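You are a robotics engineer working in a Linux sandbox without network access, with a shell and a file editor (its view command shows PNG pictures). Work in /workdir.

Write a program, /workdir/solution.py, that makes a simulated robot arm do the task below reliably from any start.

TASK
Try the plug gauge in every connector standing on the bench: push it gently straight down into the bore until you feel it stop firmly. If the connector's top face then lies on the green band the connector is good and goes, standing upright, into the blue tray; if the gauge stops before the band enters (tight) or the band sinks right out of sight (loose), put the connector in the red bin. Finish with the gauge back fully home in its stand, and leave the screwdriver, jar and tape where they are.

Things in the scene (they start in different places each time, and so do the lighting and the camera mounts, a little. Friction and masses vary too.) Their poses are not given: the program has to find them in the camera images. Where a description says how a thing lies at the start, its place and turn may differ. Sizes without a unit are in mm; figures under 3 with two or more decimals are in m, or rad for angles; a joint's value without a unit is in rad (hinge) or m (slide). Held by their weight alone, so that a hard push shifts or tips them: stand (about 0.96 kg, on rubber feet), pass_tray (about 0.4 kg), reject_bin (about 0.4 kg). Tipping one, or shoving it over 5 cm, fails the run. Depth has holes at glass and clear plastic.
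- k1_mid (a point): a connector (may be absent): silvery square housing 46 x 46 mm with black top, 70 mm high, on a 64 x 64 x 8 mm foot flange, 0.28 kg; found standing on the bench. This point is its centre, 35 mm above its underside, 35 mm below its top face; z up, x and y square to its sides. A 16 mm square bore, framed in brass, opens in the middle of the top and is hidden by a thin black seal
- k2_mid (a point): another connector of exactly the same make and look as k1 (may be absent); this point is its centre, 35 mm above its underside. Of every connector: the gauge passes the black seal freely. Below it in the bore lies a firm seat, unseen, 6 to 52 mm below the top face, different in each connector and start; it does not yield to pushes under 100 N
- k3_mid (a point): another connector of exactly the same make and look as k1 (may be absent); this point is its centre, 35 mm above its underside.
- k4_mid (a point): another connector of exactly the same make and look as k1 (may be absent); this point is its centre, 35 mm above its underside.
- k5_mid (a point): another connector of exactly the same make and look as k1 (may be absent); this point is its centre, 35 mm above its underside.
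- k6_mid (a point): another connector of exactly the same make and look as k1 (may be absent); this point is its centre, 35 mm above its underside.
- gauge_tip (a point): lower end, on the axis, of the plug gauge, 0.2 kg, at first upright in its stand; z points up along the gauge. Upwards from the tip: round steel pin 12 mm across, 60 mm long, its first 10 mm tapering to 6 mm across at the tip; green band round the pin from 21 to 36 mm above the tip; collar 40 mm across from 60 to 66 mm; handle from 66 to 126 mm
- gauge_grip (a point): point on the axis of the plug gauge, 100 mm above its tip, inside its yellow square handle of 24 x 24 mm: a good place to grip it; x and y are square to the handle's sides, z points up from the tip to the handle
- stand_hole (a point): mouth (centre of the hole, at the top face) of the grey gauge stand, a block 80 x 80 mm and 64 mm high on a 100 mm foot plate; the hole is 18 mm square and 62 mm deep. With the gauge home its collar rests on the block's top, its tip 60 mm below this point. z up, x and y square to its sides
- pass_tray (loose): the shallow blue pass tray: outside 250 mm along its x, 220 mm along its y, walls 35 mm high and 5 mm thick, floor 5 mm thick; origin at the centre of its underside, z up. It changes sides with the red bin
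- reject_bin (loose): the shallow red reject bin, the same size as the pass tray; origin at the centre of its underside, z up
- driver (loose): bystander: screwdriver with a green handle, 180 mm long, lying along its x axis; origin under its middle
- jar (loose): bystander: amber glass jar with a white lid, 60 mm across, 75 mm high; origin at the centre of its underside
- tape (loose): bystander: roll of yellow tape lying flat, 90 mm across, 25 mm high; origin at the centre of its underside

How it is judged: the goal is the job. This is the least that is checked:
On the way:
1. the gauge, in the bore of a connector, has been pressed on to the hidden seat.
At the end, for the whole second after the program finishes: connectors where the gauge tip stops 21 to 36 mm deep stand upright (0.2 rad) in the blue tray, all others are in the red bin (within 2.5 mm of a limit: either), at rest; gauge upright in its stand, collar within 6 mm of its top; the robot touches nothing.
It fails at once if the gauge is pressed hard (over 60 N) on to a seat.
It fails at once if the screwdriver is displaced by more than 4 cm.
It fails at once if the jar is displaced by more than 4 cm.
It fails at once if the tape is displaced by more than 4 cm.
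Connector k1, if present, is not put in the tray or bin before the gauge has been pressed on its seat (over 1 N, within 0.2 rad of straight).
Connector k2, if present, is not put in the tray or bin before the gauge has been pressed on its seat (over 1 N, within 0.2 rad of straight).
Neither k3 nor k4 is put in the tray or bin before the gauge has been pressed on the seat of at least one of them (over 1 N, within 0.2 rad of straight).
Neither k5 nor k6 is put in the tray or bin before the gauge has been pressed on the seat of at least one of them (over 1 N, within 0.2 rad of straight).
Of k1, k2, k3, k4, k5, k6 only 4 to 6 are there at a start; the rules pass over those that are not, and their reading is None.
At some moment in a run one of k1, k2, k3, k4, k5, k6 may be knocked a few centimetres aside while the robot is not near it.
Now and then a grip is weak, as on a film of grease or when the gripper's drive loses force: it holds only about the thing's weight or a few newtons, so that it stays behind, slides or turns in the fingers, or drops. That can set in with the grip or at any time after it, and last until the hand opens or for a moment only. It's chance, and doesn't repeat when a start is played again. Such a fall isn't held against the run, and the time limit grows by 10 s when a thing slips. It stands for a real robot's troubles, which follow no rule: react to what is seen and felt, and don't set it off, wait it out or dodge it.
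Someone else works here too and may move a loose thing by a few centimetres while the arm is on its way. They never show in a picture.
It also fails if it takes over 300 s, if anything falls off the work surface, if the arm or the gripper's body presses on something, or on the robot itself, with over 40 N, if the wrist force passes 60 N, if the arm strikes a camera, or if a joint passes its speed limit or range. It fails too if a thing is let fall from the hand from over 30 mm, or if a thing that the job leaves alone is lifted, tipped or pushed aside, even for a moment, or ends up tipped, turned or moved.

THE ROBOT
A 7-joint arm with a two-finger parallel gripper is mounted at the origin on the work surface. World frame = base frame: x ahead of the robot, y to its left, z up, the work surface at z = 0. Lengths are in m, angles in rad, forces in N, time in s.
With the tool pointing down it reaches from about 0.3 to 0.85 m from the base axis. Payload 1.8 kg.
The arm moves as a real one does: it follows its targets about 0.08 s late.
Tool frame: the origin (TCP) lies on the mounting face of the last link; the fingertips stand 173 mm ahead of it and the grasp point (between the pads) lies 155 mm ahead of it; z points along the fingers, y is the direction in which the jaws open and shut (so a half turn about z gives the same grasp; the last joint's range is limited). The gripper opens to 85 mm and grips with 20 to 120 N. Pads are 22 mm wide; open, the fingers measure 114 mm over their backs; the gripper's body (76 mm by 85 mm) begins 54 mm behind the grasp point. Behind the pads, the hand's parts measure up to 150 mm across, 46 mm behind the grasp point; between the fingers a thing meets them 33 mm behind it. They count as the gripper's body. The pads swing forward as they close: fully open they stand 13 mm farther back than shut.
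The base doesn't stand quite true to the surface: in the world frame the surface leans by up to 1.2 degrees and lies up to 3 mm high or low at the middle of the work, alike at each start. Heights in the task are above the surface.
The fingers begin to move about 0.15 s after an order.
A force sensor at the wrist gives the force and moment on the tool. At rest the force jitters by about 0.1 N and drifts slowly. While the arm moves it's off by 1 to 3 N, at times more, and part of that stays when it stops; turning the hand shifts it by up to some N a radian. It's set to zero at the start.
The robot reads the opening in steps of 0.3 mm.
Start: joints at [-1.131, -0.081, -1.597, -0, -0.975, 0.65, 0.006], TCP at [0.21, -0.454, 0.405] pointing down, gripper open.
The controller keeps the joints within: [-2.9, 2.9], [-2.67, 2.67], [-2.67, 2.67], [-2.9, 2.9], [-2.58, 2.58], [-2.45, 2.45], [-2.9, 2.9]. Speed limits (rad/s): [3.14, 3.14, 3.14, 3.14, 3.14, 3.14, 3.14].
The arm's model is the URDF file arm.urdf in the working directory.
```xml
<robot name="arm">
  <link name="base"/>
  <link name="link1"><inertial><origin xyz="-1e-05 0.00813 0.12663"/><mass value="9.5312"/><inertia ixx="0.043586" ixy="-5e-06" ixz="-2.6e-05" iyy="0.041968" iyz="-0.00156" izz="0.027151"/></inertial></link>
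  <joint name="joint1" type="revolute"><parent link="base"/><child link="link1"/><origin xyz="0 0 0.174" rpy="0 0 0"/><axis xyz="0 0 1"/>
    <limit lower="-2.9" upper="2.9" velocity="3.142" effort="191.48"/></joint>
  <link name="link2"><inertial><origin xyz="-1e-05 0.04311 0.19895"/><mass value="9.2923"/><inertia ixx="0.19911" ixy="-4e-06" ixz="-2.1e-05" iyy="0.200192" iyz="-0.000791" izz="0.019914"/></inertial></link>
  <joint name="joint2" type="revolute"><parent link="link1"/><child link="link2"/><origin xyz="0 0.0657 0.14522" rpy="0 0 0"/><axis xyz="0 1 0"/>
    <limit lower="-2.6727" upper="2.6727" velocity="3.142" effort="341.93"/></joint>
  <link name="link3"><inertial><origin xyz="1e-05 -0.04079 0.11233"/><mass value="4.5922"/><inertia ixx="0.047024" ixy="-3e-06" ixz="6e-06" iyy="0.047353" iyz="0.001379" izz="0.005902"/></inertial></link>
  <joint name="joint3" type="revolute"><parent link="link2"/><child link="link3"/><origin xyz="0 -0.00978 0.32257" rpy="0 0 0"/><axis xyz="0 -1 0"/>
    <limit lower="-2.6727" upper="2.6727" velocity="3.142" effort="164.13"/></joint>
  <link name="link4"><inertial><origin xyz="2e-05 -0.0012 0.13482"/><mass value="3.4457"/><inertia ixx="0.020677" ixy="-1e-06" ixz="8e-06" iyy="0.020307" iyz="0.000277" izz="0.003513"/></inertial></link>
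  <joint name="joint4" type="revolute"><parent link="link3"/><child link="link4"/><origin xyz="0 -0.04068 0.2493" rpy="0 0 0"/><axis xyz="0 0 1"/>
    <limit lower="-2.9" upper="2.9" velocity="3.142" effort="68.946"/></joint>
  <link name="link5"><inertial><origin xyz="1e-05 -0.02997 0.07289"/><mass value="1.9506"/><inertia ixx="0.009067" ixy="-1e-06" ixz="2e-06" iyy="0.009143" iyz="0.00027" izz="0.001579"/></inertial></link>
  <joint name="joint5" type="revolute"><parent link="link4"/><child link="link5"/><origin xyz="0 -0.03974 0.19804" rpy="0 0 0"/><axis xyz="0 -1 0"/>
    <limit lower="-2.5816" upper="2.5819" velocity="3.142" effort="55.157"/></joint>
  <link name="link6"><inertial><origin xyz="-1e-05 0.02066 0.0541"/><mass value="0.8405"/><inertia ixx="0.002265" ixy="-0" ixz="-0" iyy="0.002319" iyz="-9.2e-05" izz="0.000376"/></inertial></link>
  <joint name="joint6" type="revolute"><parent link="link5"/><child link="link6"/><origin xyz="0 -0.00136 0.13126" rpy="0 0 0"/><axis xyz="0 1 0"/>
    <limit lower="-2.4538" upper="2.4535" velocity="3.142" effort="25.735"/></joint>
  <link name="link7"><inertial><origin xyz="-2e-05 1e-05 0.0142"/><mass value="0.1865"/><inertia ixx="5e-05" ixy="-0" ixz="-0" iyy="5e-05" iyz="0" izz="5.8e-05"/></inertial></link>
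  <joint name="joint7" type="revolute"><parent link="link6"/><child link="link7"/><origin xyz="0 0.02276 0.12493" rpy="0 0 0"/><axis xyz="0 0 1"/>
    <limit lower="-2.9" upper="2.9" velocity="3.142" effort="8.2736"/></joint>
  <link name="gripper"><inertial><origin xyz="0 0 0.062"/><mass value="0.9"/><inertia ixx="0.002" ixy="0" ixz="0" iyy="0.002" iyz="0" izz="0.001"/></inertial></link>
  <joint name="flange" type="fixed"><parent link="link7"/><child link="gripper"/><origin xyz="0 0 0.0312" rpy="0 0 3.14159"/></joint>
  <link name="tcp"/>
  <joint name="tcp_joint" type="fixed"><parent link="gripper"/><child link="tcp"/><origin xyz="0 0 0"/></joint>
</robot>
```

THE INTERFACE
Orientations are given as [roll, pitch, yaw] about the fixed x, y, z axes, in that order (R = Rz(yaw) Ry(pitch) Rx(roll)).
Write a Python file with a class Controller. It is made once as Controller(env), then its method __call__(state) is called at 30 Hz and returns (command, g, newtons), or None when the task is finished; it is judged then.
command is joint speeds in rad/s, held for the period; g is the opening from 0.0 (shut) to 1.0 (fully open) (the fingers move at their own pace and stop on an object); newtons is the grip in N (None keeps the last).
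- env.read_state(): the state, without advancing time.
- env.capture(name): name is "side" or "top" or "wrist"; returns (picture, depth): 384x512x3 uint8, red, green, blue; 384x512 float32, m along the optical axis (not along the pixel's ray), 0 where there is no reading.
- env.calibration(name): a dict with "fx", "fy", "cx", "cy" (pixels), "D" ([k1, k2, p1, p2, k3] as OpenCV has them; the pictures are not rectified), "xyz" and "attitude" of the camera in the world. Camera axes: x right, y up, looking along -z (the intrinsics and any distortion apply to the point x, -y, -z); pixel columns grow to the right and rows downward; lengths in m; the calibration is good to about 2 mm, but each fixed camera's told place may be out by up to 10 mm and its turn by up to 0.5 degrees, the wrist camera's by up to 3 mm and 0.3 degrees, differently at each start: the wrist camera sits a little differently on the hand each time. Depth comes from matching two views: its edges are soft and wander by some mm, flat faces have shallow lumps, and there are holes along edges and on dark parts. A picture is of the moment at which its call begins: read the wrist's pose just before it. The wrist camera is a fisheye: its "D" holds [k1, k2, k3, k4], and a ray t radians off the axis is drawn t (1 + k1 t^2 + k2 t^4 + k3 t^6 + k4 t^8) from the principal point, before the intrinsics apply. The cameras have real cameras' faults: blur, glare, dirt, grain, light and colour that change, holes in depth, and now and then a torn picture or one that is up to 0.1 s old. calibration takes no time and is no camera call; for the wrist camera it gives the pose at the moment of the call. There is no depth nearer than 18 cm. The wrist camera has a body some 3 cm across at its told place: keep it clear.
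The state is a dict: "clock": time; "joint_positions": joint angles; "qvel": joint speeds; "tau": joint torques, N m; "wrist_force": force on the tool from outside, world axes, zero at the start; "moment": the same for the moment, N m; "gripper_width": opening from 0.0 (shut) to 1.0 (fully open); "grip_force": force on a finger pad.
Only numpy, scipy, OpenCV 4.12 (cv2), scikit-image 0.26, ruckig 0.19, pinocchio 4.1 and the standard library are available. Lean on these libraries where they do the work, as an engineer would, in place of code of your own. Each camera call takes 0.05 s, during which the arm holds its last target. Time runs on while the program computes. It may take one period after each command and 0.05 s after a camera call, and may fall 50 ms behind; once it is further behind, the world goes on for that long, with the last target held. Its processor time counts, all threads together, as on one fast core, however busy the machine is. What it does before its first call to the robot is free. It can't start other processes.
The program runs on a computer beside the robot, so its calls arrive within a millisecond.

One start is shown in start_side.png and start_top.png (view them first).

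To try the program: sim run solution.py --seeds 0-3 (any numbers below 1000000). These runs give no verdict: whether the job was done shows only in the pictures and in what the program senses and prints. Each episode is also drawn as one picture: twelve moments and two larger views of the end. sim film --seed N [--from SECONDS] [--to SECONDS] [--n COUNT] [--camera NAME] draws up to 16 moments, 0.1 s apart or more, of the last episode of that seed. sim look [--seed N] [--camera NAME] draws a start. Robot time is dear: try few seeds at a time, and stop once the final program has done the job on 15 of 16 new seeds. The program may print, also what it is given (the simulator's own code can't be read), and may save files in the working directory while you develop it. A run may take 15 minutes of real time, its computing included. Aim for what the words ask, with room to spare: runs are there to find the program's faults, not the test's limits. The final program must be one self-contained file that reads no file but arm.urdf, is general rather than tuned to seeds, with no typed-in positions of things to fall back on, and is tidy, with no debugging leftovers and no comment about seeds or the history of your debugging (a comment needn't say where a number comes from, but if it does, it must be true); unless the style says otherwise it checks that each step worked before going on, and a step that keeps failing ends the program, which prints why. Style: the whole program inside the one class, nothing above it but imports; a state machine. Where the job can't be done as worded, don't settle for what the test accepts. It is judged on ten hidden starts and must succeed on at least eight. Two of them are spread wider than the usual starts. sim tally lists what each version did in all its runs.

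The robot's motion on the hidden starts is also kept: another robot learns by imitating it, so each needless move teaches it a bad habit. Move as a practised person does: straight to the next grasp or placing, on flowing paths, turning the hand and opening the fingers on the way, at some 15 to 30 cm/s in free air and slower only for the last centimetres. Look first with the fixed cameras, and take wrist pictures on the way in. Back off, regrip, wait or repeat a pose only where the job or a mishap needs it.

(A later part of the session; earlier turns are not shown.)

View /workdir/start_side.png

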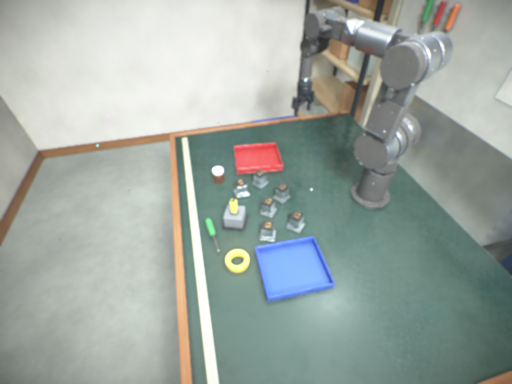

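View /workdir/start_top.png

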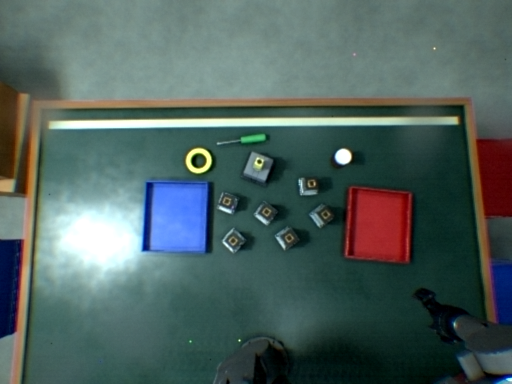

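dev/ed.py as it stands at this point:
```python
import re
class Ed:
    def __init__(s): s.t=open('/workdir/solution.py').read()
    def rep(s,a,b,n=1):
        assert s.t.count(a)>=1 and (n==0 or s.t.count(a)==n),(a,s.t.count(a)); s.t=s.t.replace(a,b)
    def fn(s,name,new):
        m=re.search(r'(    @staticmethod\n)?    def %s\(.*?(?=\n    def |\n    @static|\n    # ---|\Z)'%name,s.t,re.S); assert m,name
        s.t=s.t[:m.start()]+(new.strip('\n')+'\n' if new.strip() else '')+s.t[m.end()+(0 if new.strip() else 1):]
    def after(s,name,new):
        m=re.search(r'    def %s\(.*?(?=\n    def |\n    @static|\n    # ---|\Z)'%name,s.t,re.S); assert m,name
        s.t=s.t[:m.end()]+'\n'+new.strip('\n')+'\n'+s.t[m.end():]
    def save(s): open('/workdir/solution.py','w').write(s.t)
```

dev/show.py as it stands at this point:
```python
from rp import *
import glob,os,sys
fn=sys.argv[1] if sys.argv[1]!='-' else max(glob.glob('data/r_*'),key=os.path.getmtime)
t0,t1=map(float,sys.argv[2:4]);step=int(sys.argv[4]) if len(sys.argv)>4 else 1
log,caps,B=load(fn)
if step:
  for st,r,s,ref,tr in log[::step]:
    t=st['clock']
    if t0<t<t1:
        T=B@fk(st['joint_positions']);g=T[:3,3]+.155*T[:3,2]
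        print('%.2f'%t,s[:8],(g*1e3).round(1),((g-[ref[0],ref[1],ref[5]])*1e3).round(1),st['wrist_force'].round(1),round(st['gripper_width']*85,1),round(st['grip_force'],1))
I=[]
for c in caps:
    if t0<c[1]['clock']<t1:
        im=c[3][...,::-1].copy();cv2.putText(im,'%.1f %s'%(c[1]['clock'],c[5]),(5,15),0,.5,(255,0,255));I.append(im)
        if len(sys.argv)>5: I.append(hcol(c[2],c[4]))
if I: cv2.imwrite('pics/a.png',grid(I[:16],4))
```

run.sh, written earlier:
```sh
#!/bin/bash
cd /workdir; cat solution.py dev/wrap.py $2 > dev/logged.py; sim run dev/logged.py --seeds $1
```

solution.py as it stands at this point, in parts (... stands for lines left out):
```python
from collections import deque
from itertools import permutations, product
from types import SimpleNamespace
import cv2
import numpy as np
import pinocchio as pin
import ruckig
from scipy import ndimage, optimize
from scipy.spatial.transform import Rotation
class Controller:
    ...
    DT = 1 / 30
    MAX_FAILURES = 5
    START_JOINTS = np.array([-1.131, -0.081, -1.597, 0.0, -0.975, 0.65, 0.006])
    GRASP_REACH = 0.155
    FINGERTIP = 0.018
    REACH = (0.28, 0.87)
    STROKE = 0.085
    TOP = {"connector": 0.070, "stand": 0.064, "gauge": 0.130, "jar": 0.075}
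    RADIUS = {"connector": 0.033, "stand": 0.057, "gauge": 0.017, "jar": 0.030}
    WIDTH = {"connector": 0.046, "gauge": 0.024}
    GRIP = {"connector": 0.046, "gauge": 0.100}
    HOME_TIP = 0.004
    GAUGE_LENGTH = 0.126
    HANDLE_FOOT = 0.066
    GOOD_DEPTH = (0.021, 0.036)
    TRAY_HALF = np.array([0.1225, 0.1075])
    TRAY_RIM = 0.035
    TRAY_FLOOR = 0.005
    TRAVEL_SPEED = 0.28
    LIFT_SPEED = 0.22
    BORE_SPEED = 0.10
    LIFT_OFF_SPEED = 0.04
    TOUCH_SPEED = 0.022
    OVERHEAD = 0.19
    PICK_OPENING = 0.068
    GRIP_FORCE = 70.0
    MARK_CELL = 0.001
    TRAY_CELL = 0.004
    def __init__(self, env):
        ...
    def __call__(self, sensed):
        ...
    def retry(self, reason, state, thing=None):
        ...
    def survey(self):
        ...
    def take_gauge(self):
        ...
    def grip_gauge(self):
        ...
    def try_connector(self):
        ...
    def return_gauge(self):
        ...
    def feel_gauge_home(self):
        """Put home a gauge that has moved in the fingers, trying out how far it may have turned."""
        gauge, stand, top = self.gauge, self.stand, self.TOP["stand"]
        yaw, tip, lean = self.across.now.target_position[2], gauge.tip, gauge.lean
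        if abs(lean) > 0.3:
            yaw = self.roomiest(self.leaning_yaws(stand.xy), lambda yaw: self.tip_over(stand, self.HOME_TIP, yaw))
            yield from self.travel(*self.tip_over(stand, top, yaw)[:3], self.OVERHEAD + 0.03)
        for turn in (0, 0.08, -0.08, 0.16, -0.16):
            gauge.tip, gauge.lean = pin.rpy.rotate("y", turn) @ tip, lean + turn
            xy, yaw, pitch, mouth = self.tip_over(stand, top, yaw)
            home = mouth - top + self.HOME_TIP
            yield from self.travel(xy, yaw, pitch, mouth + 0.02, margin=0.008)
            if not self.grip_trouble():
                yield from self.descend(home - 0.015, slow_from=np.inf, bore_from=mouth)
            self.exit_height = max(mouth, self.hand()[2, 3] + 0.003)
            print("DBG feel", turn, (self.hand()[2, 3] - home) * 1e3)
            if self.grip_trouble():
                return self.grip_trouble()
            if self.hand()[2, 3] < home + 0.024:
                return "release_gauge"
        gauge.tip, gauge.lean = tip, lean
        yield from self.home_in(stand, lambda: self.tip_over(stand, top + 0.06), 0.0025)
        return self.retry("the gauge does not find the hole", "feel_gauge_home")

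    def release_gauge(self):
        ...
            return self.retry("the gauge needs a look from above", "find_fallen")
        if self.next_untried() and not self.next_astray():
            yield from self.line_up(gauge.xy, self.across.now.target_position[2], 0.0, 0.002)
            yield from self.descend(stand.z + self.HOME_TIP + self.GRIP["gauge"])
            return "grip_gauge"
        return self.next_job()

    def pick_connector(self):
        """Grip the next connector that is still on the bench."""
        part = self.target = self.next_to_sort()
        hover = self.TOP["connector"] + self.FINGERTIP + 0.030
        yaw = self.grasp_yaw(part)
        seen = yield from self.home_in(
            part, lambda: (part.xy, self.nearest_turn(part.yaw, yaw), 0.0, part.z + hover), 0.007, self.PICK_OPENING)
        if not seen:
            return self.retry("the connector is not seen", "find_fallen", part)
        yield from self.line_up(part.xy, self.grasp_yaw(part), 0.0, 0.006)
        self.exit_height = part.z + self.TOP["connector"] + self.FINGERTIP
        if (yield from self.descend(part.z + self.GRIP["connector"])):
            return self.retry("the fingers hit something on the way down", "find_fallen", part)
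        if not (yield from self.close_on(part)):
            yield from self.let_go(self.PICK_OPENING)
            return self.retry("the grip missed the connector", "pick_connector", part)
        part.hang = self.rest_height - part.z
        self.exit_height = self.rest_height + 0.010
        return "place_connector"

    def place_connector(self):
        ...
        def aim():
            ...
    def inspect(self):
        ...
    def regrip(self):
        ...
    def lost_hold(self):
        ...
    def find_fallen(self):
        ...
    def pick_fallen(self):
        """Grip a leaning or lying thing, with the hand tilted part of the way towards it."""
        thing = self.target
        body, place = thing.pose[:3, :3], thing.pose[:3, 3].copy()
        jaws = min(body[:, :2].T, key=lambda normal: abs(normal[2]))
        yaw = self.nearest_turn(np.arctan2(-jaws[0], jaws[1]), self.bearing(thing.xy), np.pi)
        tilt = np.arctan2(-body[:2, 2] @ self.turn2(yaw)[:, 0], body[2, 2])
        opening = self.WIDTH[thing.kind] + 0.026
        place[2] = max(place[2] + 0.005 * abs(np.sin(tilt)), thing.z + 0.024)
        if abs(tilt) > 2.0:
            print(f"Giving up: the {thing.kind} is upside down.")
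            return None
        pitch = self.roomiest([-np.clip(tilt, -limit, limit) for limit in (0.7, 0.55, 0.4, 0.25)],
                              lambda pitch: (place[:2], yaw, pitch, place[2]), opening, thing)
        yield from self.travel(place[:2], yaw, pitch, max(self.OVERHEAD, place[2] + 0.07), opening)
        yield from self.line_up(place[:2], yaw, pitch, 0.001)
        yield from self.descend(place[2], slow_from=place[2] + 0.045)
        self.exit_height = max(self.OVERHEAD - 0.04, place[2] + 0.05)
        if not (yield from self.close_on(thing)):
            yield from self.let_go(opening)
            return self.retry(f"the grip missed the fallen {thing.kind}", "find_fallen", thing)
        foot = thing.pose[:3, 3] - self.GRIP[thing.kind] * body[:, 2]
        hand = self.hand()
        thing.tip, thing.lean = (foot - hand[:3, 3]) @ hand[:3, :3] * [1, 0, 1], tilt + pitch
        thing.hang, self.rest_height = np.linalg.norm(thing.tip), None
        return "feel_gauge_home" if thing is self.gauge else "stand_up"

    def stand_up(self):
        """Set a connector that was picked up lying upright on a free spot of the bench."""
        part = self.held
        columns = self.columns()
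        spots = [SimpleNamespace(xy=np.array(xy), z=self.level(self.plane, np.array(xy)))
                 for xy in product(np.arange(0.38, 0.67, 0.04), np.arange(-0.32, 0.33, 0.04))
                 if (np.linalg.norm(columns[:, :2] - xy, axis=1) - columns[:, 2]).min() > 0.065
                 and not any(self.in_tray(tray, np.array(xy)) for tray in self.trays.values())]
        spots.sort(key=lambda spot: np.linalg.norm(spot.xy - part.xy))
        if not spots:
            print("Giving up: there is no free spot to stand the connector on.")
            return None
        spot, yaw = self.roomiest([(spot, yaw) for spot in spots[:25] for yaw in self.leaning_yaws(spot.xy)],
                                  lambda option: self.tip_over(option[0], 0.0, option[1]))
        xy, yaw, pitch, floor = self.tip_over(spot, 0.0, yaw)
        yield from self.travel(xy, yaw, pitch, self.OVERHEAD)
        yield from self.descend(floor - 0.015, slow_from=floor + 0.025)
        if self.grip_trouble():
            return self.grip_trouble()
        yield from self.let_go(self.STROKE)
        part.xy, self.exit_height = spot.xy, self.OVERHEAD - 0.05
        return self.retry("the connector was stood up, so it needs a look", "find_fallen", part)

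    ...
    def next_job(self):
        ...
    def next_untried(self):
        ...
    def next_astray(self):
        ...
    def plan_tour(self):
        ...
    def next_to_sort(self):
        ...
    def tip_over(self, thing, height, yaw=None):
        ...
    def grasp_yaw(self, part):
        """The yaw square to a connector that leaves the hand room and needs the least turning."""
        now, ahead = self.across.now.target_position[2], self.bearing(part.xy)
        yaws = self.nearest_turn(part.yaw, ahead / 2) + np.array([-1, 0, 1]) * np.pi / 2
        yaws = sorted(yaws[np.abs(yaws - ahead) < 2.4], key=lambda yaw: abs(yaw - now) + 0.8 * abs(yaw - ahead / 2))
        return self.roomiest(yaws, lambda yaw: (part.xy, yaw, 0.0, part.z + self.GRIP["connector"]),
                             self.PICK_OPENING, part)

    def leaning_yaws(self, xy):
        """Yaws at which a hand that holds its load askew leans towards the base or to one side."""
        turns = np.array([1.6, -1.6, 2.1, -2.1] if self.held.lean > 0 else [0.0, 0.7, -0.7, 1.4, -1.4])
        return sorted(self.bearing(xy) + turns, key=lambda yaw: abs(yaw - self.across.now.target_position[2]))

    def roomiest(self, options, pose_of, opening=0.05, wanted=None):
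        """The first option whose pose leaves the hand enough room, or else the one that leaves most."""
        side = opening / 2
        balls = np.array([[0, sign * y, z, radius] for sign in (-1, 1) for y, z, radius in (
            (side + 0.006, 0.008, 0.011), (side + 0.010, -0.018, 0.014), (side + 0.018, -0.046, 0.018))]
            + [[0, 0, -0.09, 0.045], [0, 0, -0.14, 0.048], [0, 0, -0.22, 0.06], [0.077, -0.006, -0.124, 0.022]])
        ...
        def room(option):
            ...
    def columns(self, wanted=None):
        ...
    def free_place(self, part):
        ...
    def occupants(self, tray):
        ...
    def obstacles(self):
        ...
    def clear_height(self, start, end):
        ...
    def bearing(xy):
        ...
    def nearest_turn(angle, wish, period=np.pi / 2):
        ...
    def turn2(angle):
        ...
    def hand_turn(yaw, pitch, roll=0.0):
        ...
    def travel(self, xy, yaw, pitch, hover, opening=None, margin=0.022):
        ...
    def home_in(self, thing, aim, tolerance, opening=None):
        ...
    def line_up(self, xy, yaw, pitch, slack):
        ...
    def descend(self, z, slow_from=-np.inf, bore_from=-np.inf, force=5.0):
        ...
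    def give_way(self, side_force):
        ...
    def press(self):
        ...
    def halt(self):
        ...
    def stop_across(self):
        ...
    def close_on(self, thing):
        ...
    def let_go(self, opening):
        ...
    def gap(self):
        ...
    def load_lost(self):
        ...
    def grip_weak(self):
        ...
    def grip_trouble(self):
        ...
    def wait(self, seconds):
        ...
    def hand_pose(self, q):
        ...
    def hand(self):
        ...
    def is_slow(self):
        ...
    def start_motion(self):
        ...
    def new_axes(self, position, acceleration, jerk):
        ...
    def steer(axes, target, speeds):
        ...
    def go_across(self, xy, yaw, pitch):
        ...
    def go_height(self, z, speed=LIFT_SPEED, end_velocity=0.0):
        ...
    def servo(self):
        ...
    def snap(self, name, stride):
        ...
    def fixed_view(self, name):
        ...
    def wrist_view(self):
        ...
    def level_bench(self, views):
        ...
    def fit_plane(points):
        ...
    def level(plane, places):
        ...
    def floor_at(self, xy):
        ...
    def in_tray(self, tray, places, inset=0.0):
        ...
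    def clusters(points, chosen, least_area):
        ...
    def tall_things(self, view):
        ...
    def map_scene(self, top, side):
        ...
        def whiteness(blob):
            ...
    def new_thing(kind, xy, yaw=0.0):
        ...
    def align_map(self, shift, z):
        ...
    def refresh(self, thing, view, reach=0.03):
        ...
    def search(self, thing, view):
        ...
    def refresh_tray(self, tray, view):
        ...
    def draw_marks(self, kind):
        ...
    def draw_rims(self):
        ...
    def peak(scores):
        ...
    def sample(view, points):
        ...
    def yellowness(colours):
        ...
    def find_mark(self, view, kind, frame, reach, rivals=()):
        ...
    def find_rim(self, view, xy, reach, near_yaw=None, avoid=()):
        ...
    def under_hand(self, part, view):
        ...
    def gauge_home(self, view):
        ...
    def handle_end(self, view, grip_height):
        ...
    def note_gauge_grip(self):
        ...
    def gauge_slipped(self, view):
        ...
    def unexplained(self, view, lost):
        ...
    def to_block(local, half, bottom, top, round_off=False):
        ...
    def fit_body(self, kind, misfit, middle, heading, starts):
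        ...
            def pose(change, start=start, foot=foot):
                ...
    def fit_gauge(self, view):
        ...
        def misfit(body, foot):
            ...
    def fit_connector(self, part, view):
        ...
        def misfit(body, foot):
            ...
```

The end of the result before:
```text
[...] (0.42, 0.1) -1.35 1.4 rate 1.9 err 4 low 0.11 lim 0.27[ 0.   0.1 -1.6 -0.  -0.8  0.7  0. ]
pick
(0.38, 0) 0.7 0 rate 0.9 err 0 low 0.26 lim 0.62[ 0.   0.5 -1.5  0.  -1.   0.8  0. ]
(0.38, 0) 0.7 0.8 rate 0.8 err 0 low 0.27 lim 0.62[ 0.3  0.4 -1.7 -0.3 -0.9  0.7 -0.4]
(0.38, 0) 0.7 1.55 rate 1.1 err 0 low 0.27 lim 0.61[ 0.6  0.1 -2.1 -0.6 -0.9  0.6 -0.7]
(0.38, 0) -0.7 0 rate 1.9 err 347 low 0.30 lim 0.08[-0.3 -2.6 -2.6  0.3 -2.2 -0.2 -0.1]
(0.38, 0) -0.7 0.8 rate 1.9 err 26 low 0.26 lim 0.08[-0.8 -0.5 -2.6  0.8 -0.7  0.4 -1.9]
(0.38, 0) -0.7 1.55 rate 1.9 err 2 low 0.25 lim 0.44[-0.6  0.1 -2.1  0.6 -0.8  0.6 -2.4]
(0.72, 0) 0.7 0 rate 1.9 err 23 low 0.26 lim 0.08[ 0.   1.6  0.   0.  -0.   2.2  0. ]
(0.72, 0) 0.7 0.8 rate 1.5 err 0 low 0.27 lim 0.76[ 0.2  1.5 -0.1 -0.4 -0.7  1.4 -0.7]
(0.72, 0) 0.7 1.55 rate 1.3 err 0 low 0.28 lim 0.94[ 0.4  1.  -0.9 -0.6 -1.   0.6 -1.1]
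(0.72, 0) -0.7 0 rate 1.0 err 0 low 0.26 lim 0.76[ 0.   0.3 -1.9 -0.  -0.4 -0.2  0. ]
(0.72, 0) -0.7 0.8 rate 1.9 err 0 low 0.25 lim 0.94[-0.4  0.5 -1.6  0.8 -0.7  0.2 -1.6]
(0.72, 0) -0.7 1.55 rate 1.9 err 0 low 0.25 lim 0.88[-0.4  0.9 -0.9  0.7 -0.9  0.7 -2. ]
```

```bash
cd /workdir; cat > dev/e8.py <<'E'
from ed import *
e=Ed()
e.fn('leaning_yaws','''
    def leaning_yaws(self, xy):
        """Yaws at which a hand that holds its load askew leans to one side, where the arm follows best."""
        turns = np.outer([1.6, 2.1 if self.held.lean > 0 else 1.3], [1, -1]).ravel()
        return sorted(self.bearing(xy) + turns, key=lambda yaw: abs(yaw - self.across.now.target_position[2]))
''')
e.rep('''        pitch = self.roomiest([-np.clip(tilt, -limit, limit) for limit in (0.7, 0.55, 0.4, 0.25)],
                              lambda pitch: (place[:2], yaw, pitch, place[2]), opening, thing)
''','''        may_lie = thing.tray == "red" and abs(tilt) > 0.8
        pitches = [] if may_lie else [-np.clip(tilt, -limit, limit) for limit in (0.7, 0.55, 0.4, 0.25)]
        pitches = [pitch for pitch in pitches if self.REACH[0] < np.linalg.norm(
            place[:2] - self.WRIST_REACH * self.hand_turn(yaw, pitch)[:2, 2]) < self.REACH[1]]
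        pitch = self.roomiest(pitches or [0.0], lambda pitch: (place[:2], yaw, pitch, place[2]), opening, thing)
''')
e.rep('''        foot = thing.pose[:3, 3] -''','''        if may_lie:
            thing.hang, self.rest_height = self.rest_height - thing.z, None
            return "place_connector"
        foot = thing.pose[:3, 3] -''')
e.rep('    REACH =','    WRIST_REACH = 0.311\n    REACH =')
e.rep('np.arange(0.38, 0.67, 0.04)','np.arange(0.42, 0.67, 0.04)')
e.save()
E
python dev/e8.py; cat > dev/drop_c.py <<'E'
_B2=Controller
class Controller(_B2):
    _n=0;_t=0
    def survey(s):
        r=yield from super().survey()
        s._rng=np.random.default_rng(int(s.connectors[0].xy[0]*1e6))
        for i,p in enumerate(s.connectors): p.tray='blue' if s._rng.random()<.65 else 'red'
        return 'pick_connector'
    def place_connector(s):
        if s._n==0:
            s._n=1;p=s._p=s.held;print('target',p.tray)
            cols=s.columns()
            c=[np.array([x,y]) for x in np.arange(.42,.66,.02) for y in np.arange(-.2,.2,.02)]
            xy=max(c,key=lambda xy:(np.linalg.norm(cols[:,:2]-xy,axis=1)-cols[:,2]).min())
            pit=s._rng.choice([-1,1])*.9;y=s._rng.choice([-1,1])*s._rng.uniform(1.,2.)
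            yield from s.travel(xy,y,pit,.16)
            yield from s.descend(.125)
            s.opening=.06; yield from s.wait(.5); s.opening=0; yield from s.wait(.6)
            s.go_height(.2);yield from s.wait(.6);s.go_across(xy,y,0);yield from s.wait(1.6)
        return (yield from super().place_connector())
    def __call__(s,st):
        r=super().__call__(st)
        if r and s._n and s._p.placed and s.state=='pick_connector': s._dump(); return None
        return r
E
dev/run.sh 0-3 dev/drop_c.py > out1.txt;  grep -vE "DBG (hand|hang|slip|tray|\[|[0-9.]+ conn)" out1.txt | cut -c1-200
```

```text
seed 0: ran (27.42 s, 0.36 s of it while the program computed)
  peaks (forces smoothed over 0.04 s; joint_speed as a share of its limit): {'wrist_N': 9.18, 'joint_speed': 0.38}
  printed:
    0.0 pick_connector
    target red
    5.2 place_connector
    11.6 lost_hold
    11.9 s, lost_hold: the connector slid out of the fingers
    11.9 find_fallen
    DBG fit 0 0.0 1002 [-0.06  0.24  0.97] 0.003978023278864897 289
    DBG fit 0.0 0.6 895 [ 0.04 -0.14  0.99] 0.0012461527334509809 289
    DBG fit 0.0 1.7 146 [ 0.34 -0.93 -0.14] 0.00047639052868719833 289
    DBG fit 1.6 0.6 557 [-0.3   0.94  0.15] 0.0008972217759043999 289
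    DBG fit 1.6 1.7 559 [-0.31  0.94  0.15] 0.0009316755368077093 289
    DBG fit 3.1 0.6 881 [-0.83 -0.17  0.54] 0.0029323774677907227 289
    DBG fit 3.1 1.7 669 [-0.97 -0.24 -0.01] 0.0013267472106896772 289
    DBG fit 4.7 0.6 896 [ 0.05 -0.14  0.99] 0.0012697109511577293 289
    DBG fit 4.7 1.7 146 [ 0.33 -0.93 -0.14] 0.00046290863063642995 289
    DBG fallen [[-0.043, 0.943, 0.33, 0.415], [0.138, 0.333, -0.933, 0.118], [-0.99, 0.005, -0.144, 0.026]] -0.019761606803784987
    13.2 pick_fallen
    17.8 place_connector
    DBG 20.6 tray [-10.2  -5.2] 3.07 0.13
    DBG under [ 0.7 10.1] 0.44
    DBG place -0.5445652088992142 False 0
    DBG under [  6.2 -10.8] 0.3
    24.2 s, place_connector: the connector is not seen standing in the tray
    24.2 find_fallen
    DBG fit 0 0.0 814 [-0.36 -0.01  0.93] 0.0032344628451870996 246
    DBG fit 0.0 0.6 763 [-0.08  0.93  0.35] 0.0035936349220313715 246
    DBG fit 0.0 1.7 586 [ 0.03  0.99 -0.11] 0.0021552974480860427 246
    DBG fit 1.6 0.6 513 [-0.98  0.07  0.16] 0.0014489666401081933 246
    DBG fit 1.6 1.7 502 [-0.99 -0.01  0.15] 0.0013067127862605426 246
    DBG fit 3.1 0.6 845 [ 0.15 -0.02  0.99] 0.0014852137522814793 246
    DBG fit 3.1 1.7 465 [ 0.13 -0.98 -0.15] 0.0013226407240930476 246
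    DBG fit 4.7 0.6 846 [ 0.15 -0.02  0.99] 0.0014017940591504758 246
    DBG fit 4.7 1.7 98 [ 0.99 -0.07 -0.15] 0.0003967215623844073 246
    DBG fallen [[-0.145, 0.07, 0.987, 0.568], [0.009, 0.998, -0.069, 0.468], [-0.989, -0.001, -0.145, 0.031]] -0.01985355186575241
    26.0 pick_connector
    log /workdir/data/r_21294941
seed 1: stopped at 23.78 s: the arm or the gripper's body pressed on something with over 40 N (arm wrist1 on bench_c0) (23.78 s, 0.24 s of it while the program computed)
  peaks (forces smoothed over 0.04 s; joint_speed as a share of its limit): {'wrist_N': 9.39, 'joint_speed': 0.45}
  printed:
    0.0 pick_connector
    target blue
    6.0 place_connector
    12.4 lost_hold
    12.7 s, lost_hold: the connector slid out of the fingers
    12.7 find_fallen
    DBG fit 0 0.0 1117 [-0.13 -0.3   0.95] 0.004241728650520877 311
    DBG fit 0.0 0.6 1060 [0.1  0.23 0.97] 0.0024819409547443827 311
    DBG fit 0.0 1.7 194 [ 0.4   0.9  -0.16] 0.000559394938347918 311
    DBG fit 1.6 0.6 194 [ 0.4   0.9  -0.16] 0.0005641032251728836 311
    DBG fit 1.6 1.7 650 [-0.53  0.83 -0.16] 0.0014286460820784677 311
    DBG fit 3.1 0.6 609 [-0.38 -0.9   0.23] 0.0015590692720180883 311
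    DBG fit 3.1 1.7 609 [-0.39 -0.89  0.23] 0.0015618919692925066 311
    DBG fit 4.7 0.6 785 [-0.88  0.45 -0.16] 0.002390758624121851 311
    DBG fit 4.7 1.7 838 [ 0.94 -0.33 -0.05] 0.0021506585625035365 311
    DBG fallen [[-0.062, -0.913, 0.403, 0.401], [-0.145, 0.408, 0.902, 0.116], [-0.988, -0.002, -0.157, 0.03]] -0.01948057403869142
    13.8 pick_fallen
    18.3 stand_up
seed 2: ran (34.48 s, 0.69 s of it while the program computed)
  peaks (forces smoothed over 0.04 s; joint_speed as a share of its limit): {'wrist_N': 51.11, 'joint_speed': 0.57}; upsets: ['k1 was moved 19 mm at 2.7 s']
  printed:
    0.0 pick_connector
    target red
    4.9 place_connector
    12.5 lost_hold
    12.7 s, lost_hold: the connector slid out of the fingers
    12.7 find_fallen
    DBG fit 0 0.0 1157 [-0.09  0.2   0.98] 0.004897267837305815 303
    DBG fit 0.0 0.6 1011 [0.04 0.27 0.96] 0.0025625589444737973 303
    DBG fit 0.0 1.7 197 [ 0.26  0.95 -0.14] 0.0006148966692711179 303
    DBG fit 1.6 0.6 751 [-1.    0.07  0.01] 0.0023730045626108396 303
    DBG fit 1.6 1.7 751 [-1.    0.07  0.01] 0.0023733307638241913 303
    DBG fit 3.1 0.6 1297 [-0.11 -0.67  0.73] 0.006195747672630095 303
    DBG fit 3.1 1.7 608 [-0.18 -0.96  0.23] 0.0018405874405779087 303
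    DBG fit 4.7 0.6 762 [-0.04 -0.26 -0.97] 0.0020036031626563706 303
    DBG fit 4.7 1.7 628 [ 0.97  0.21 -0.16] 0.001656662972349482 303
    DBG fallen [[-0.038, -0.965, 0.26, 0.492], [-0.14, 0.263, 0.955, 0.041], [-0.989, -0.0, -0.145, 0.029]] -0.019995056606388943
    13.9 pick_fallen
    16.9 s, pick_fallen: the grip missed the fallen connector
    16.9 find_fallen
    DBG fit 0 0.0 1115 [-0.03 -0.23  0.97] 0.004403976876735719 300
    DBG fit 0.0 0.6 977 [0.05 0.22 0.97] 0.0021356430390563038 300
    DBG fit 0.0 1.7 201 [ 0.2   0.97 -0.16] 0.0006776828986918143 300
    DBG fit 1.6 0.6 750 [-0.97  0.24 -0.01] 0.002138930349859571 300
    DBG fit 1.6 1.7 767 [-0.95  0.27 -0.15] 0.0028057874737560835 300
    DBG fit 3.1 0.6 593 [-0.17 -0.96  0.21] 0.0016148454022351343 300
    DBG fit 3.1 1.7 596 [-0.11 -0.97  0.21] 0.0015833060001689044 300
    DBG fit 4.7 0.6 977 [0.06 0.22 0.97] 0.0021340072129896748 300
    DBG fit 4.7 1.7 624 [ 0.97  0.19 -0.16] 0.0017203732400985373 300
    DBG fallen [[-0.033, -0.979, 0.201, 0.488], [-0.159, 0.204, 0.966, 0.041], [-0.987, -0.0, -0.162, 0.029]] -0.01964373255669003
    18.7 pick_fallen
    20.8 s, pick_fallen: the grip missed the fallen connector
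    20.8 find_fallen
    DBG fit 0 0.0 1031 [-0.04 -0.21  0.98] 0.004362004006006863 284
    DBG fit 0.0 0.6 906 [0.04 0.22 0.97] 0.002005937321795534 284
    DBG fit 0.0 1.7 195 [ 0.2   0.97 -0.15] 0.000638671738002812 284
    DBG fit 1.6 0.6 701 [-0.98  0.2  -0.01] 0.001981386921888994 284
    DBG fit 1.6 1.7 697 [-0.97  0.26 -0.03] 0.0019940663322545937 284
    DBG fit 3.1 0.6 1270 [-0.09 -0.6   0.8 ] 0.00634275327785685 284
    DBG fit 3.1 1.7 562 [-0.16 -0.96  0.21] 0.0015608791406376103 284
    DBG fit 4.7 0.6 558 [ 0.98  0.07 -0.17] 0.0018536138832462926 284
    DBG fit 4.7 1.7 599 [ 0.99  0.04 -0.16] 0.00167901170885627 284
    DBG fallen [[-0.029, -0.98, 0.195, 0.487], [-0.144, 0.197, 0.97, 0.043], [-0.989, 0.0, -0.147, 0.028]] -0.020142543792378016
    22.5 pick_fallen
    24.9 s, pick_fallen: the grip missed the fallen connector
    24.9 find_fallen
    DBG fit 0 0.0 1121 [-0.11 -0.33  0.94] 0.004425129162837467 301
    DBG fit 0.0 0.6 1005 [0.03 0.25 0.97] 0.002376764759125849 301
    DBG fit 0.0 1.7 217 [ 0.19  0.97 -0.16] 0.0006953258475824002 301
    DBG fit 1.6 0.6 761 [-0.98  0.12 -0.15] 0.002694404238744924 301
    DBG fit 1.6 1.7 760 [-1.    0.06 -0.  ] 0.002433136457114085 301
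    DBG fit 3.1 0.6 623 [-0.16 -0.96  0.22] 0.0017344886033581128 301
    DBG fit 3.1 1.7 627 [-0.08 -0.97  0.23] 0.0018379699774281333 301
    DBG fit 4.7 0.6 767 [-0.06 -0.23 -0.97] 0.0018782555614025621 301
    DBG fit 4.7 1.7 593 [ 0.93  0.33 -0.16] 0.0015459678228647022 301
    DBG fallen [[-0.03, -0.982, 0.186, 0.488], [-0.158, 0.188, 0.969, 0.04], [-0.987, 0.0, -0.161, 0.028]] -0.01975559164850204
    26.7 pick_fallen
    29.0 s, pick_fallen: the grip missed the fallen connector
    29.0 find_fallen
    DBG fit 0 0.0 1109 [-0.08 -0.25  0.97] 0.004434971576955972 301
    DBG fit 0.0 0.6 197 [ 0.22  0.96 -0.16] 0.0005928987309354733 301
    DBG fit 0.0 1.7 195 [ 0.21  0.97 -0.15] 0.0005611087168046029 301
    DBG fit 1.6 0.6 601 [-0.78  0.61 -0.16] 0.0017203783951787698 301
    DBG fit 1.6 1.7 658 [-0.88  0.45 -0.16] 0.0019398613896992219 301
    DBG fit 3.1 0.6 593 [-0.19 -0.96  0.22] 0.0016489458267861558 301
    DBG fit 3.1 1.7 804 [-0.33 -0.94 -0.01] 0.003095576909947842 301
    DBG fit 4.7 0.6 1373 [-0.1  -0.32  0.94] 0.006892266812148384 301
    DBG fit 4.7 1.7 746 [ 0.97 -0.22 -0.05] 0.001945389370824762 301
    DBG fallen [[-0.032, -0.977, 0.211, 0.488], [-0.149, 0.213, 0.966, 0.041], [-0.988, -0.0, -0.152, 0.028]] -0.01984878767083761
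    30.8 pick_fallen
    Giving up in pick_fallen: the grip missed the fallen connector, 5 times.
    33.2 None
    log /workdir/data/r_21298078
seed 3: ran (16.97 s, 0.14 s of it while the program computed)
  peaks (forces smoothed over 0.04 s; joint_speed as a share of its limit): {'wrist_N': 10.43, 'joint_speed': 0.48}; upsets: ['k1 was moved 25 mm at 0.8 s']
  printed:
    0.0 pick_connector
    target blue
    3.8 place_connector
    7.7 lost_hold
    7.9 s, lost_hold: the connector stayed behind
    7.9 pick_connector
    10.5 place_connector
    DBG 14.1 tray [-0.9  4.5] 0.1 0.21
    DBG under [0.3 0.6] 0.94
    DBG place 0.28346509321440505 True 0
    15.7 pick_connector
    log /workdir/data/r_21293750
seed 0 drawn, picture: /workdir/pics/film_30_0.png
seed 1 drawn, picture: /workdir/pics/film_30_1.png
seed 2 drawn, picture: /workdir/pics/film_30_2.png
seed 3 drawn, picture: /workdir/pics/film_30_3.png
4 run
```

```bash
cd /workdir; python dev/show.py data/r_21298078 14.5 17 3;python dev/show.py data/r_21298078 0 5 3;python dev/show.py data/r_21298078 18.7 21 3;  python dev/show.py data/r_21298078 12 19 0 d;  sim film --seed 1 --from 18 --to 23.7 --n 9
```

View /workdir/pics/a.png

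View /workdir/pics/part_3_1.png

```text
14.52 pick_fal [437.1 -35.8 206.6] [-15.5 -19.6   1.5] [-1.8  1.2 -1. ] 72.1 0.0
14.62 pick_fal [447.2 -17.9 200. ] [-18.7 -21.3  -5. ] [-2.1  2.  -0.5] 72.1 0.0
14.72 pick_fal [461.9   2.1 200.4] [-16.3 -19.2  -4.6] [-0.7  2.4  0.3] 72.1 0.0
14.82 pick_fal [474.5  20.6 200.2] [-12.3 -13.4  -4.1] [-1.6  2.2 -0.3] 72.1 0.0
14.92 pick_fal [483.6  34.3 199.5] [-7.3 -5.6 -0.8] [-2.1  2.5  0.2] 72.1 0.0
15.02 pick_fal [488.6  40.9 197.5] [-3.2 -0.3  3.2] [-1.4  2.   0.5] 72.1 0.0
15.12 pick_fal [489.4  42.  193.7] [-2.4  0.8  6.3] [-2.9  1.9 -0.5] 72.1 0.0
15.22 pick_fal [494.4  41.8 191.5] [ 2.6  0.5 15.5] [-0.7  2.1  1. ] 72.1 0.0
15.32 pick_fal [493.9  41.7 180. ] [ 2.1  0.4 22.1] [-2.3  1.8  1.8] 72.1 0.0
15.42 pick_fal [492.8  41.7 160.7] [ 1.   0.5 24.6] [-1.1  1.5  0.9] 72.1 0.0
15.52 pick_fal [491.4  41.8 137.4] [-0.4  0.5 23. ] [-1.9  1.3  0.2] 72.1 0.0
15.62 pick_fal [490.6  41.8 114.6] [-1.2  0.6 18.5] [-1.5  0.8  0.3] 72.1 0.0
15.72 pick_fal [490.   41.9  95.6] [-1.8  0.6 10.7] [-1.   1.8 -0.7] 72.1 0.0
15.82 pick_fal [489.7  41.9  83.8] [-2.   0.7  3.8] [-1.8  2.2 -0.5] 72.1 0.0
15.92 pick_fal [490.8  42.   79.8] [-1.   0.7  1.2] [-3.8  2.2  7.1] 72.1 4.0
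16.02 pick_fal [492.   42.1  79.7] [0.2 0.8 1.1] [-3.8  1.6  6.1] 72.1 2.9
16.12 pick_fal [494.8  41.5  81. ] [3.  0.3 2.4] [-2.5 -0.5  9.4] 66.3 4.4
16.22 pick_fal [500.7  40.7  83.6] [ 8.9 -0.6  5. ] [-0.5 -3.3 26.8] 51.9 13.2
16.32 pick_fal [505.3  41.   85.6] [13.6 -0.2  7. ] [ 1.1 -1.5 39.1] 36.6 19.3
16.42 pick_fal [508.1  42.1  87. ] [16.3  0.8  8.4] [ 2.2  2.5 42.4] 21.5 20.4
16.52 pick_fal [506.7  42.7  87.1] [14.9  1.4  8.5] [-1.9  5.3 45. ] 6.5 21.5
16.62 pick_fal [501.9  42.6  85.9] [10.1  1.3  7.3] [-9.1  7.  45.6] -0.0 22.5
16.72 pick_fal [501.5  42.4  85.8] [9.7 1.1 7.2] [-7.8  6.2 44.6] -0.0 21.9
16.82 pick_fal [501.4  42.4  85.8] [9.6 1.2 7.2] [-8.4  6.2 45. ] -0.0 22.1
16.92 find_fal [503.6  42.5  86.9] [11.8  1.2  8.2] [-5.6  5.  49.1] 10.8 23.2
0.35 pick_con [ 214.5 -453.9  247.6] [-0.7  0.4 -1.5] [ 0.2 -0.2 -0.1] 84.9 0.0
0.45 pick_con [ 214.7 -454.1  247.7] [-3.4 -5.8  5.5] [-0.3 -0.1 -0.2] 79.3 0.0
0.55 pick_con [ 218.1 -451.3  244.7] [ -5.9 -15.9  17. ] [ 0.  -0.9  1.9] 68.2 0.0
0.65 pick_con [ 223.5 -438.5  230.6] [ -9.6 -22.7  23.3] [-1.  -0.3  0.8] 67.9 0.0
0.75 pick_con [ 231.7 -418.6  210.5] [-12.6 -26.9  25.3] [ 0.1 -0.9 -0.1] 67.9 0.0
0.85 pick_con [ 242.4 -394.3  188.3] [-13.7 -28.1  24.6] [ 0.1 -0.3  0. ] 67.9 0.0
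0.95 pick_con [ 254.  -368.9  166.9] [-13.9 -28.   20.4] [-0.  -0.   0.1] 67.9 0.0
1.05 pick_con [ 265.2 -343.   148.7] [-14.4 -27.5  12.2] [ 0.3 -0.6 -0.6] 67.9 0.0
1.15 pick_con [ 276.6 -317.4  137.7] [-14.9 -27.4   4.4] [-0.3 -0.8  0.3] 67.9 0.0
1.25 pick_con [ 288.7 -292.7  134.3] [-14.6 -28.    1.3] [-0.3 -0.4 -0.9] 67.9 0.0
1.35 pick_con [ 302.2 -268.9  134.7] [-12.9 -29.7   1.7] [-0.8 -0.5 -0.9] 67.9 0.0
1.45 pick_con [ 314.7 -244.   135.2] [-12.1 -30.1   2.2] [-0.  -0.2 -0.8] 67.9 0.0
1.55 pick_con [ 326.3 -218.1  135.2] [-12.4 -29.6   2.2] [ 0.2  0.1 -0.6] 67.9 0.0
1.65 pick_con [ 338.5 -192.6  135.3] [-12.  -29.5   2.3] [-0.2 -0.2 -0. ] 67.9 0.0
1.75 pick_con [ 350.5 -166.9  135.3] [-11.7 -29.2   2.3] [-0.1 -1.1 -0.4] 67.9 0.0
1.85 pick_con [ 362.5 -141.1  135.3] [-11.5 -28.8   2.3] [ 0.1 -0.2 -0.6] 67.9 0.0
1.95 pick_con [ 374.3 -115.1  135.8] [-11.5 -28.2   2.8] [-1.1 -0.3  0.7] 67.9 0.0
2.05 pick_con [383.3 -88.5 133.3] [-14.2 -27.    0.3] [-0.4 -0.8 -0.4] 67.9 0.0
2.15 pick_con [395.2 -62.7 133.2] [-14.2 -26.6   0.2] [-0.3 -0.8 -0.3] 67.9 0.0
2.25 pick_con [406.9 -37.4 133.2] [-14.2 -26.7   0.2] [-1.1 -1.   0.1] 67.9 0.0
2.35 pick_con [418.5 -12.1 133.1] [-14.3 -26.5   0.1] [-0.1  0.2  0. ] 67.9 0.0
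2.45 pick_con [430.1  13.  133. ] [-13.1 -23.8   0. ] [-0.4 -0.3 -0.1] 67.9 0.0
2.55 pick_con [440.6  35.7 132.8] [-10.2 -17.5  -0.1] [-0.6 -0.1  0.5] 67.9 0.0
2.65 pick_con [448.4  52.9 132.6] [-6.7 -9.7  1.1] [ 0.   0.6 -0.3] 67.9 0.0
2.75 pick_con [453.5  62.9 131.5] [-3.2 -3.   5.2] [ 0.2  0.9 -0. ] 67.9 0.0
2.90 pick_con [453.5  65.8 125.3] [-3.2 -0.5  4.6] [-2.  -0.5 -1.1] 67.9 0.0
3.00 pick_con [458.7  66.3 124.2] [3.1 0.2 5.9] [ 0.8 -0.6  0.9] 67.9 0.0
3.10 pick_con [457.3  66.2 120.9] [2.8 0.  1.8] [-0.6 -0.4 -0.5] 67.9 0.0
3.20 pick_con [456.3  66.3 119.4] [ 2.9  0.2 -0.2] [-0.8 -0.8  0.1] 67.9 0.0
3.30 pick_con [456.   66.3 119.3] [ 3.7  0.3 -0.2] [-0.2 -1.1  0.3] 67.9 0.0
3.40 pick_con [454.6  66.3 119.1] [ 3.4  0.3 -0.4] [-0.5 -0.7  0.1] 67.9 0.0
3.50 pick_con [453.6  66.2 119.1] [ 3.5  0.3 -0.4] [-0.6 -0.8  0.3] 67.9 0.0
3.65 pick_con [452.   66.2 119.2] [ 2.8  0.3 -0.2] [-0.9 -1.  -0.1] 67.9 0.0
3.75 pick_con [450.8  66.1 119. ] [1.7 0.2 2.6] [-1.3 -0.6  0.7] 67.9 0.0
3.85 pick_con [450.2  66.1 117.3] [ 1.2  0.2 10.1] [-0.5 -0.5  1. ] 67.9 0.0
3.95 pick_con [449.7  66.  111.1] [ 0.7  0.1 19.1] [-0.5 -0.5  1.7] 67.9 0.0
4.05 pick_con [449.6  66.1  95.2] [ 0.6  0.2 20.3] [ 0.5 -1.3 -0.1] 67.9 0.0
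4.15 pick_con [447.7  66.   75.9] [-1.3  0.1 16.2] [-1.6 -0.6 -0.2] 67.9 0.0
4.25 pick_con [446.9  66.1  59.4] [-2.1  0.2  9. ] [-0.4 -0.6 -0.7] 67.9 0.0
4.35 pick_con [446.6  66.2  49.4] [-2.4  0.3  1.7] [-1.  -0.6 -1. ] 67.9 0.0
4.45 pick_con [447.6  66.4  46.9] [-1.4  0.5 -0.5] [-0.6 -0.3 -0.1] 67.9 0.0
4.55 pick_con [448.9  66.4  47.4] [-0.   0.5 -0. ] [-0.3 -0.5  0.4] 67.9 0.0
4.65 pick_con [448.4  66.4  47.1] [-0.6  0.5 -0.3] [-0.6 -0.9 -0.2] 62.4 0.0
4.75 pick_con [449.   66.3  47.4] [ 0.1  0.4 -0.1] [-0.6 -1.9  4.8] 47.7 2.7
4.85 pick_con [450.1  66.6  47.8] [1.1 0.7 0.4] [ 0.2 -0.4 -2.2] 45.1 74.2
4.95 place_co [449.6  66.4  47.7] [ 0.7  0.5 -0.4] [-0.5 -0.9  5.5] 45.1 74.9
18.88 pick_fal [485.7 -12.4 220.1] [-0.4 -0.3  0.3] [-1.4  2.  -0.1] 84.9 0.0
18.98 pick_fal [485.7 -12.4 219.9] [-0.4 -2.8  3. ] [-1.3  2.2 -0. ] 84.9 0.0
19.07 pick_fal [485.7 -11.1 218.2] [-0.7 -9.5  9. ] [-1.6  0.7 -0.1] 75.1 0.0
19.18 pick_fal [484.9  -3.3 212.3] [ -1.9 -14.   12.6] [-2.2  1.4  0.4] 72.1 0.0
19.27 pick_fal [485.3   9.3 202.3] [ -2.  -14.7   9.8] [-1.2  0.8 -0.3] 72.1 0.0
19.38 pick_fal [484.7  22.9 193.8] [ -2.9 -11.7   3.7] [-1.6  2.6 -1.5] 72.1 0.0
19.48 pick_fal [484.9  34.2 190.6] [-2.9 -5.5  0.6] [-2.   2.2 -0.3] 72.1 0.0
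19.57 pick_fal [485.5  40.2 190. ] [-2.3 -0.5 -0. ] [-1.7  2.3 -0.3] 72.1 0.0
19.68 pick_fal [485.4  41.3 189.1] [-2.4  0.7  0.7] [-1.9  1.7 -0.2] 72.1 0.0
19.77 pick_fal [486.6  41.4 188.5] [-1.2  0.8  6.9] [-1.6  1.6  0.3] 72.1 0.0
19.88 pick_fal [490.1  41.2 185.1] [ 2.3  0.6 18.1] [-1.5  1.9  1.5] 72.1 0.0
19.98 pick_fal [489.8  41.2 170.5] [ 2.   0.6 23.8] [-1.8  1.   1. ] 72.1 0.0
20.07 pick_fal [487.8  41.3 148.3] [-0.   0.6 23.7] [-1.8  1.4  0.5] 72.1 0.0
20.18 pick_fal [486.8  41.2 125. ] [-1.1  0.6 20.8] [-1.   1.7 -0.5] 72.1 0.0
20.27 pick_fal [486.2  41.3 103.9] [-1.6  0.6 14.6] [-1.4  1.9 -0.7] 72.1 0.0
20.38 pick_fal [485.7  41.3  88.3] [-2.1  0.7  6.5] [-1.3  1.7 -1.5] 72.1 0.0
20.48 pick_fal [486.2  41.4  80.8] [-1.6  0.7  2.1] [-1.4  1.8 -0.4] 72.1 0.0
20.57 pick_fal [487.2  41.4  79.6] [-0.6  0.8  3.1] [-4.3  1.7  4. ] 72.1 2.1
20.68 pick_fal [488.7  41.6  79.1] [0.9 1.  0.8] [-4.4  2.2  8.4] 72.1 4.4
20.77 find_fal [489.2  41.5  79.3] [1.3 0.9 1. ] [-4.   1.5 11.1] 70.5 6.2
20.88 find_fal [494.7  41.   81.4] [6.9 0.3 1.6] [ 0.4 -0.7 18.5] 56.8 9.2
20.98 find_fal [491.9  41.1  80. ] [ 4.1  0.4 -6.7] [-3.5  1.3 13.5] 65.0 7.0
picture: /workdir/pics/part_3_1.png
```

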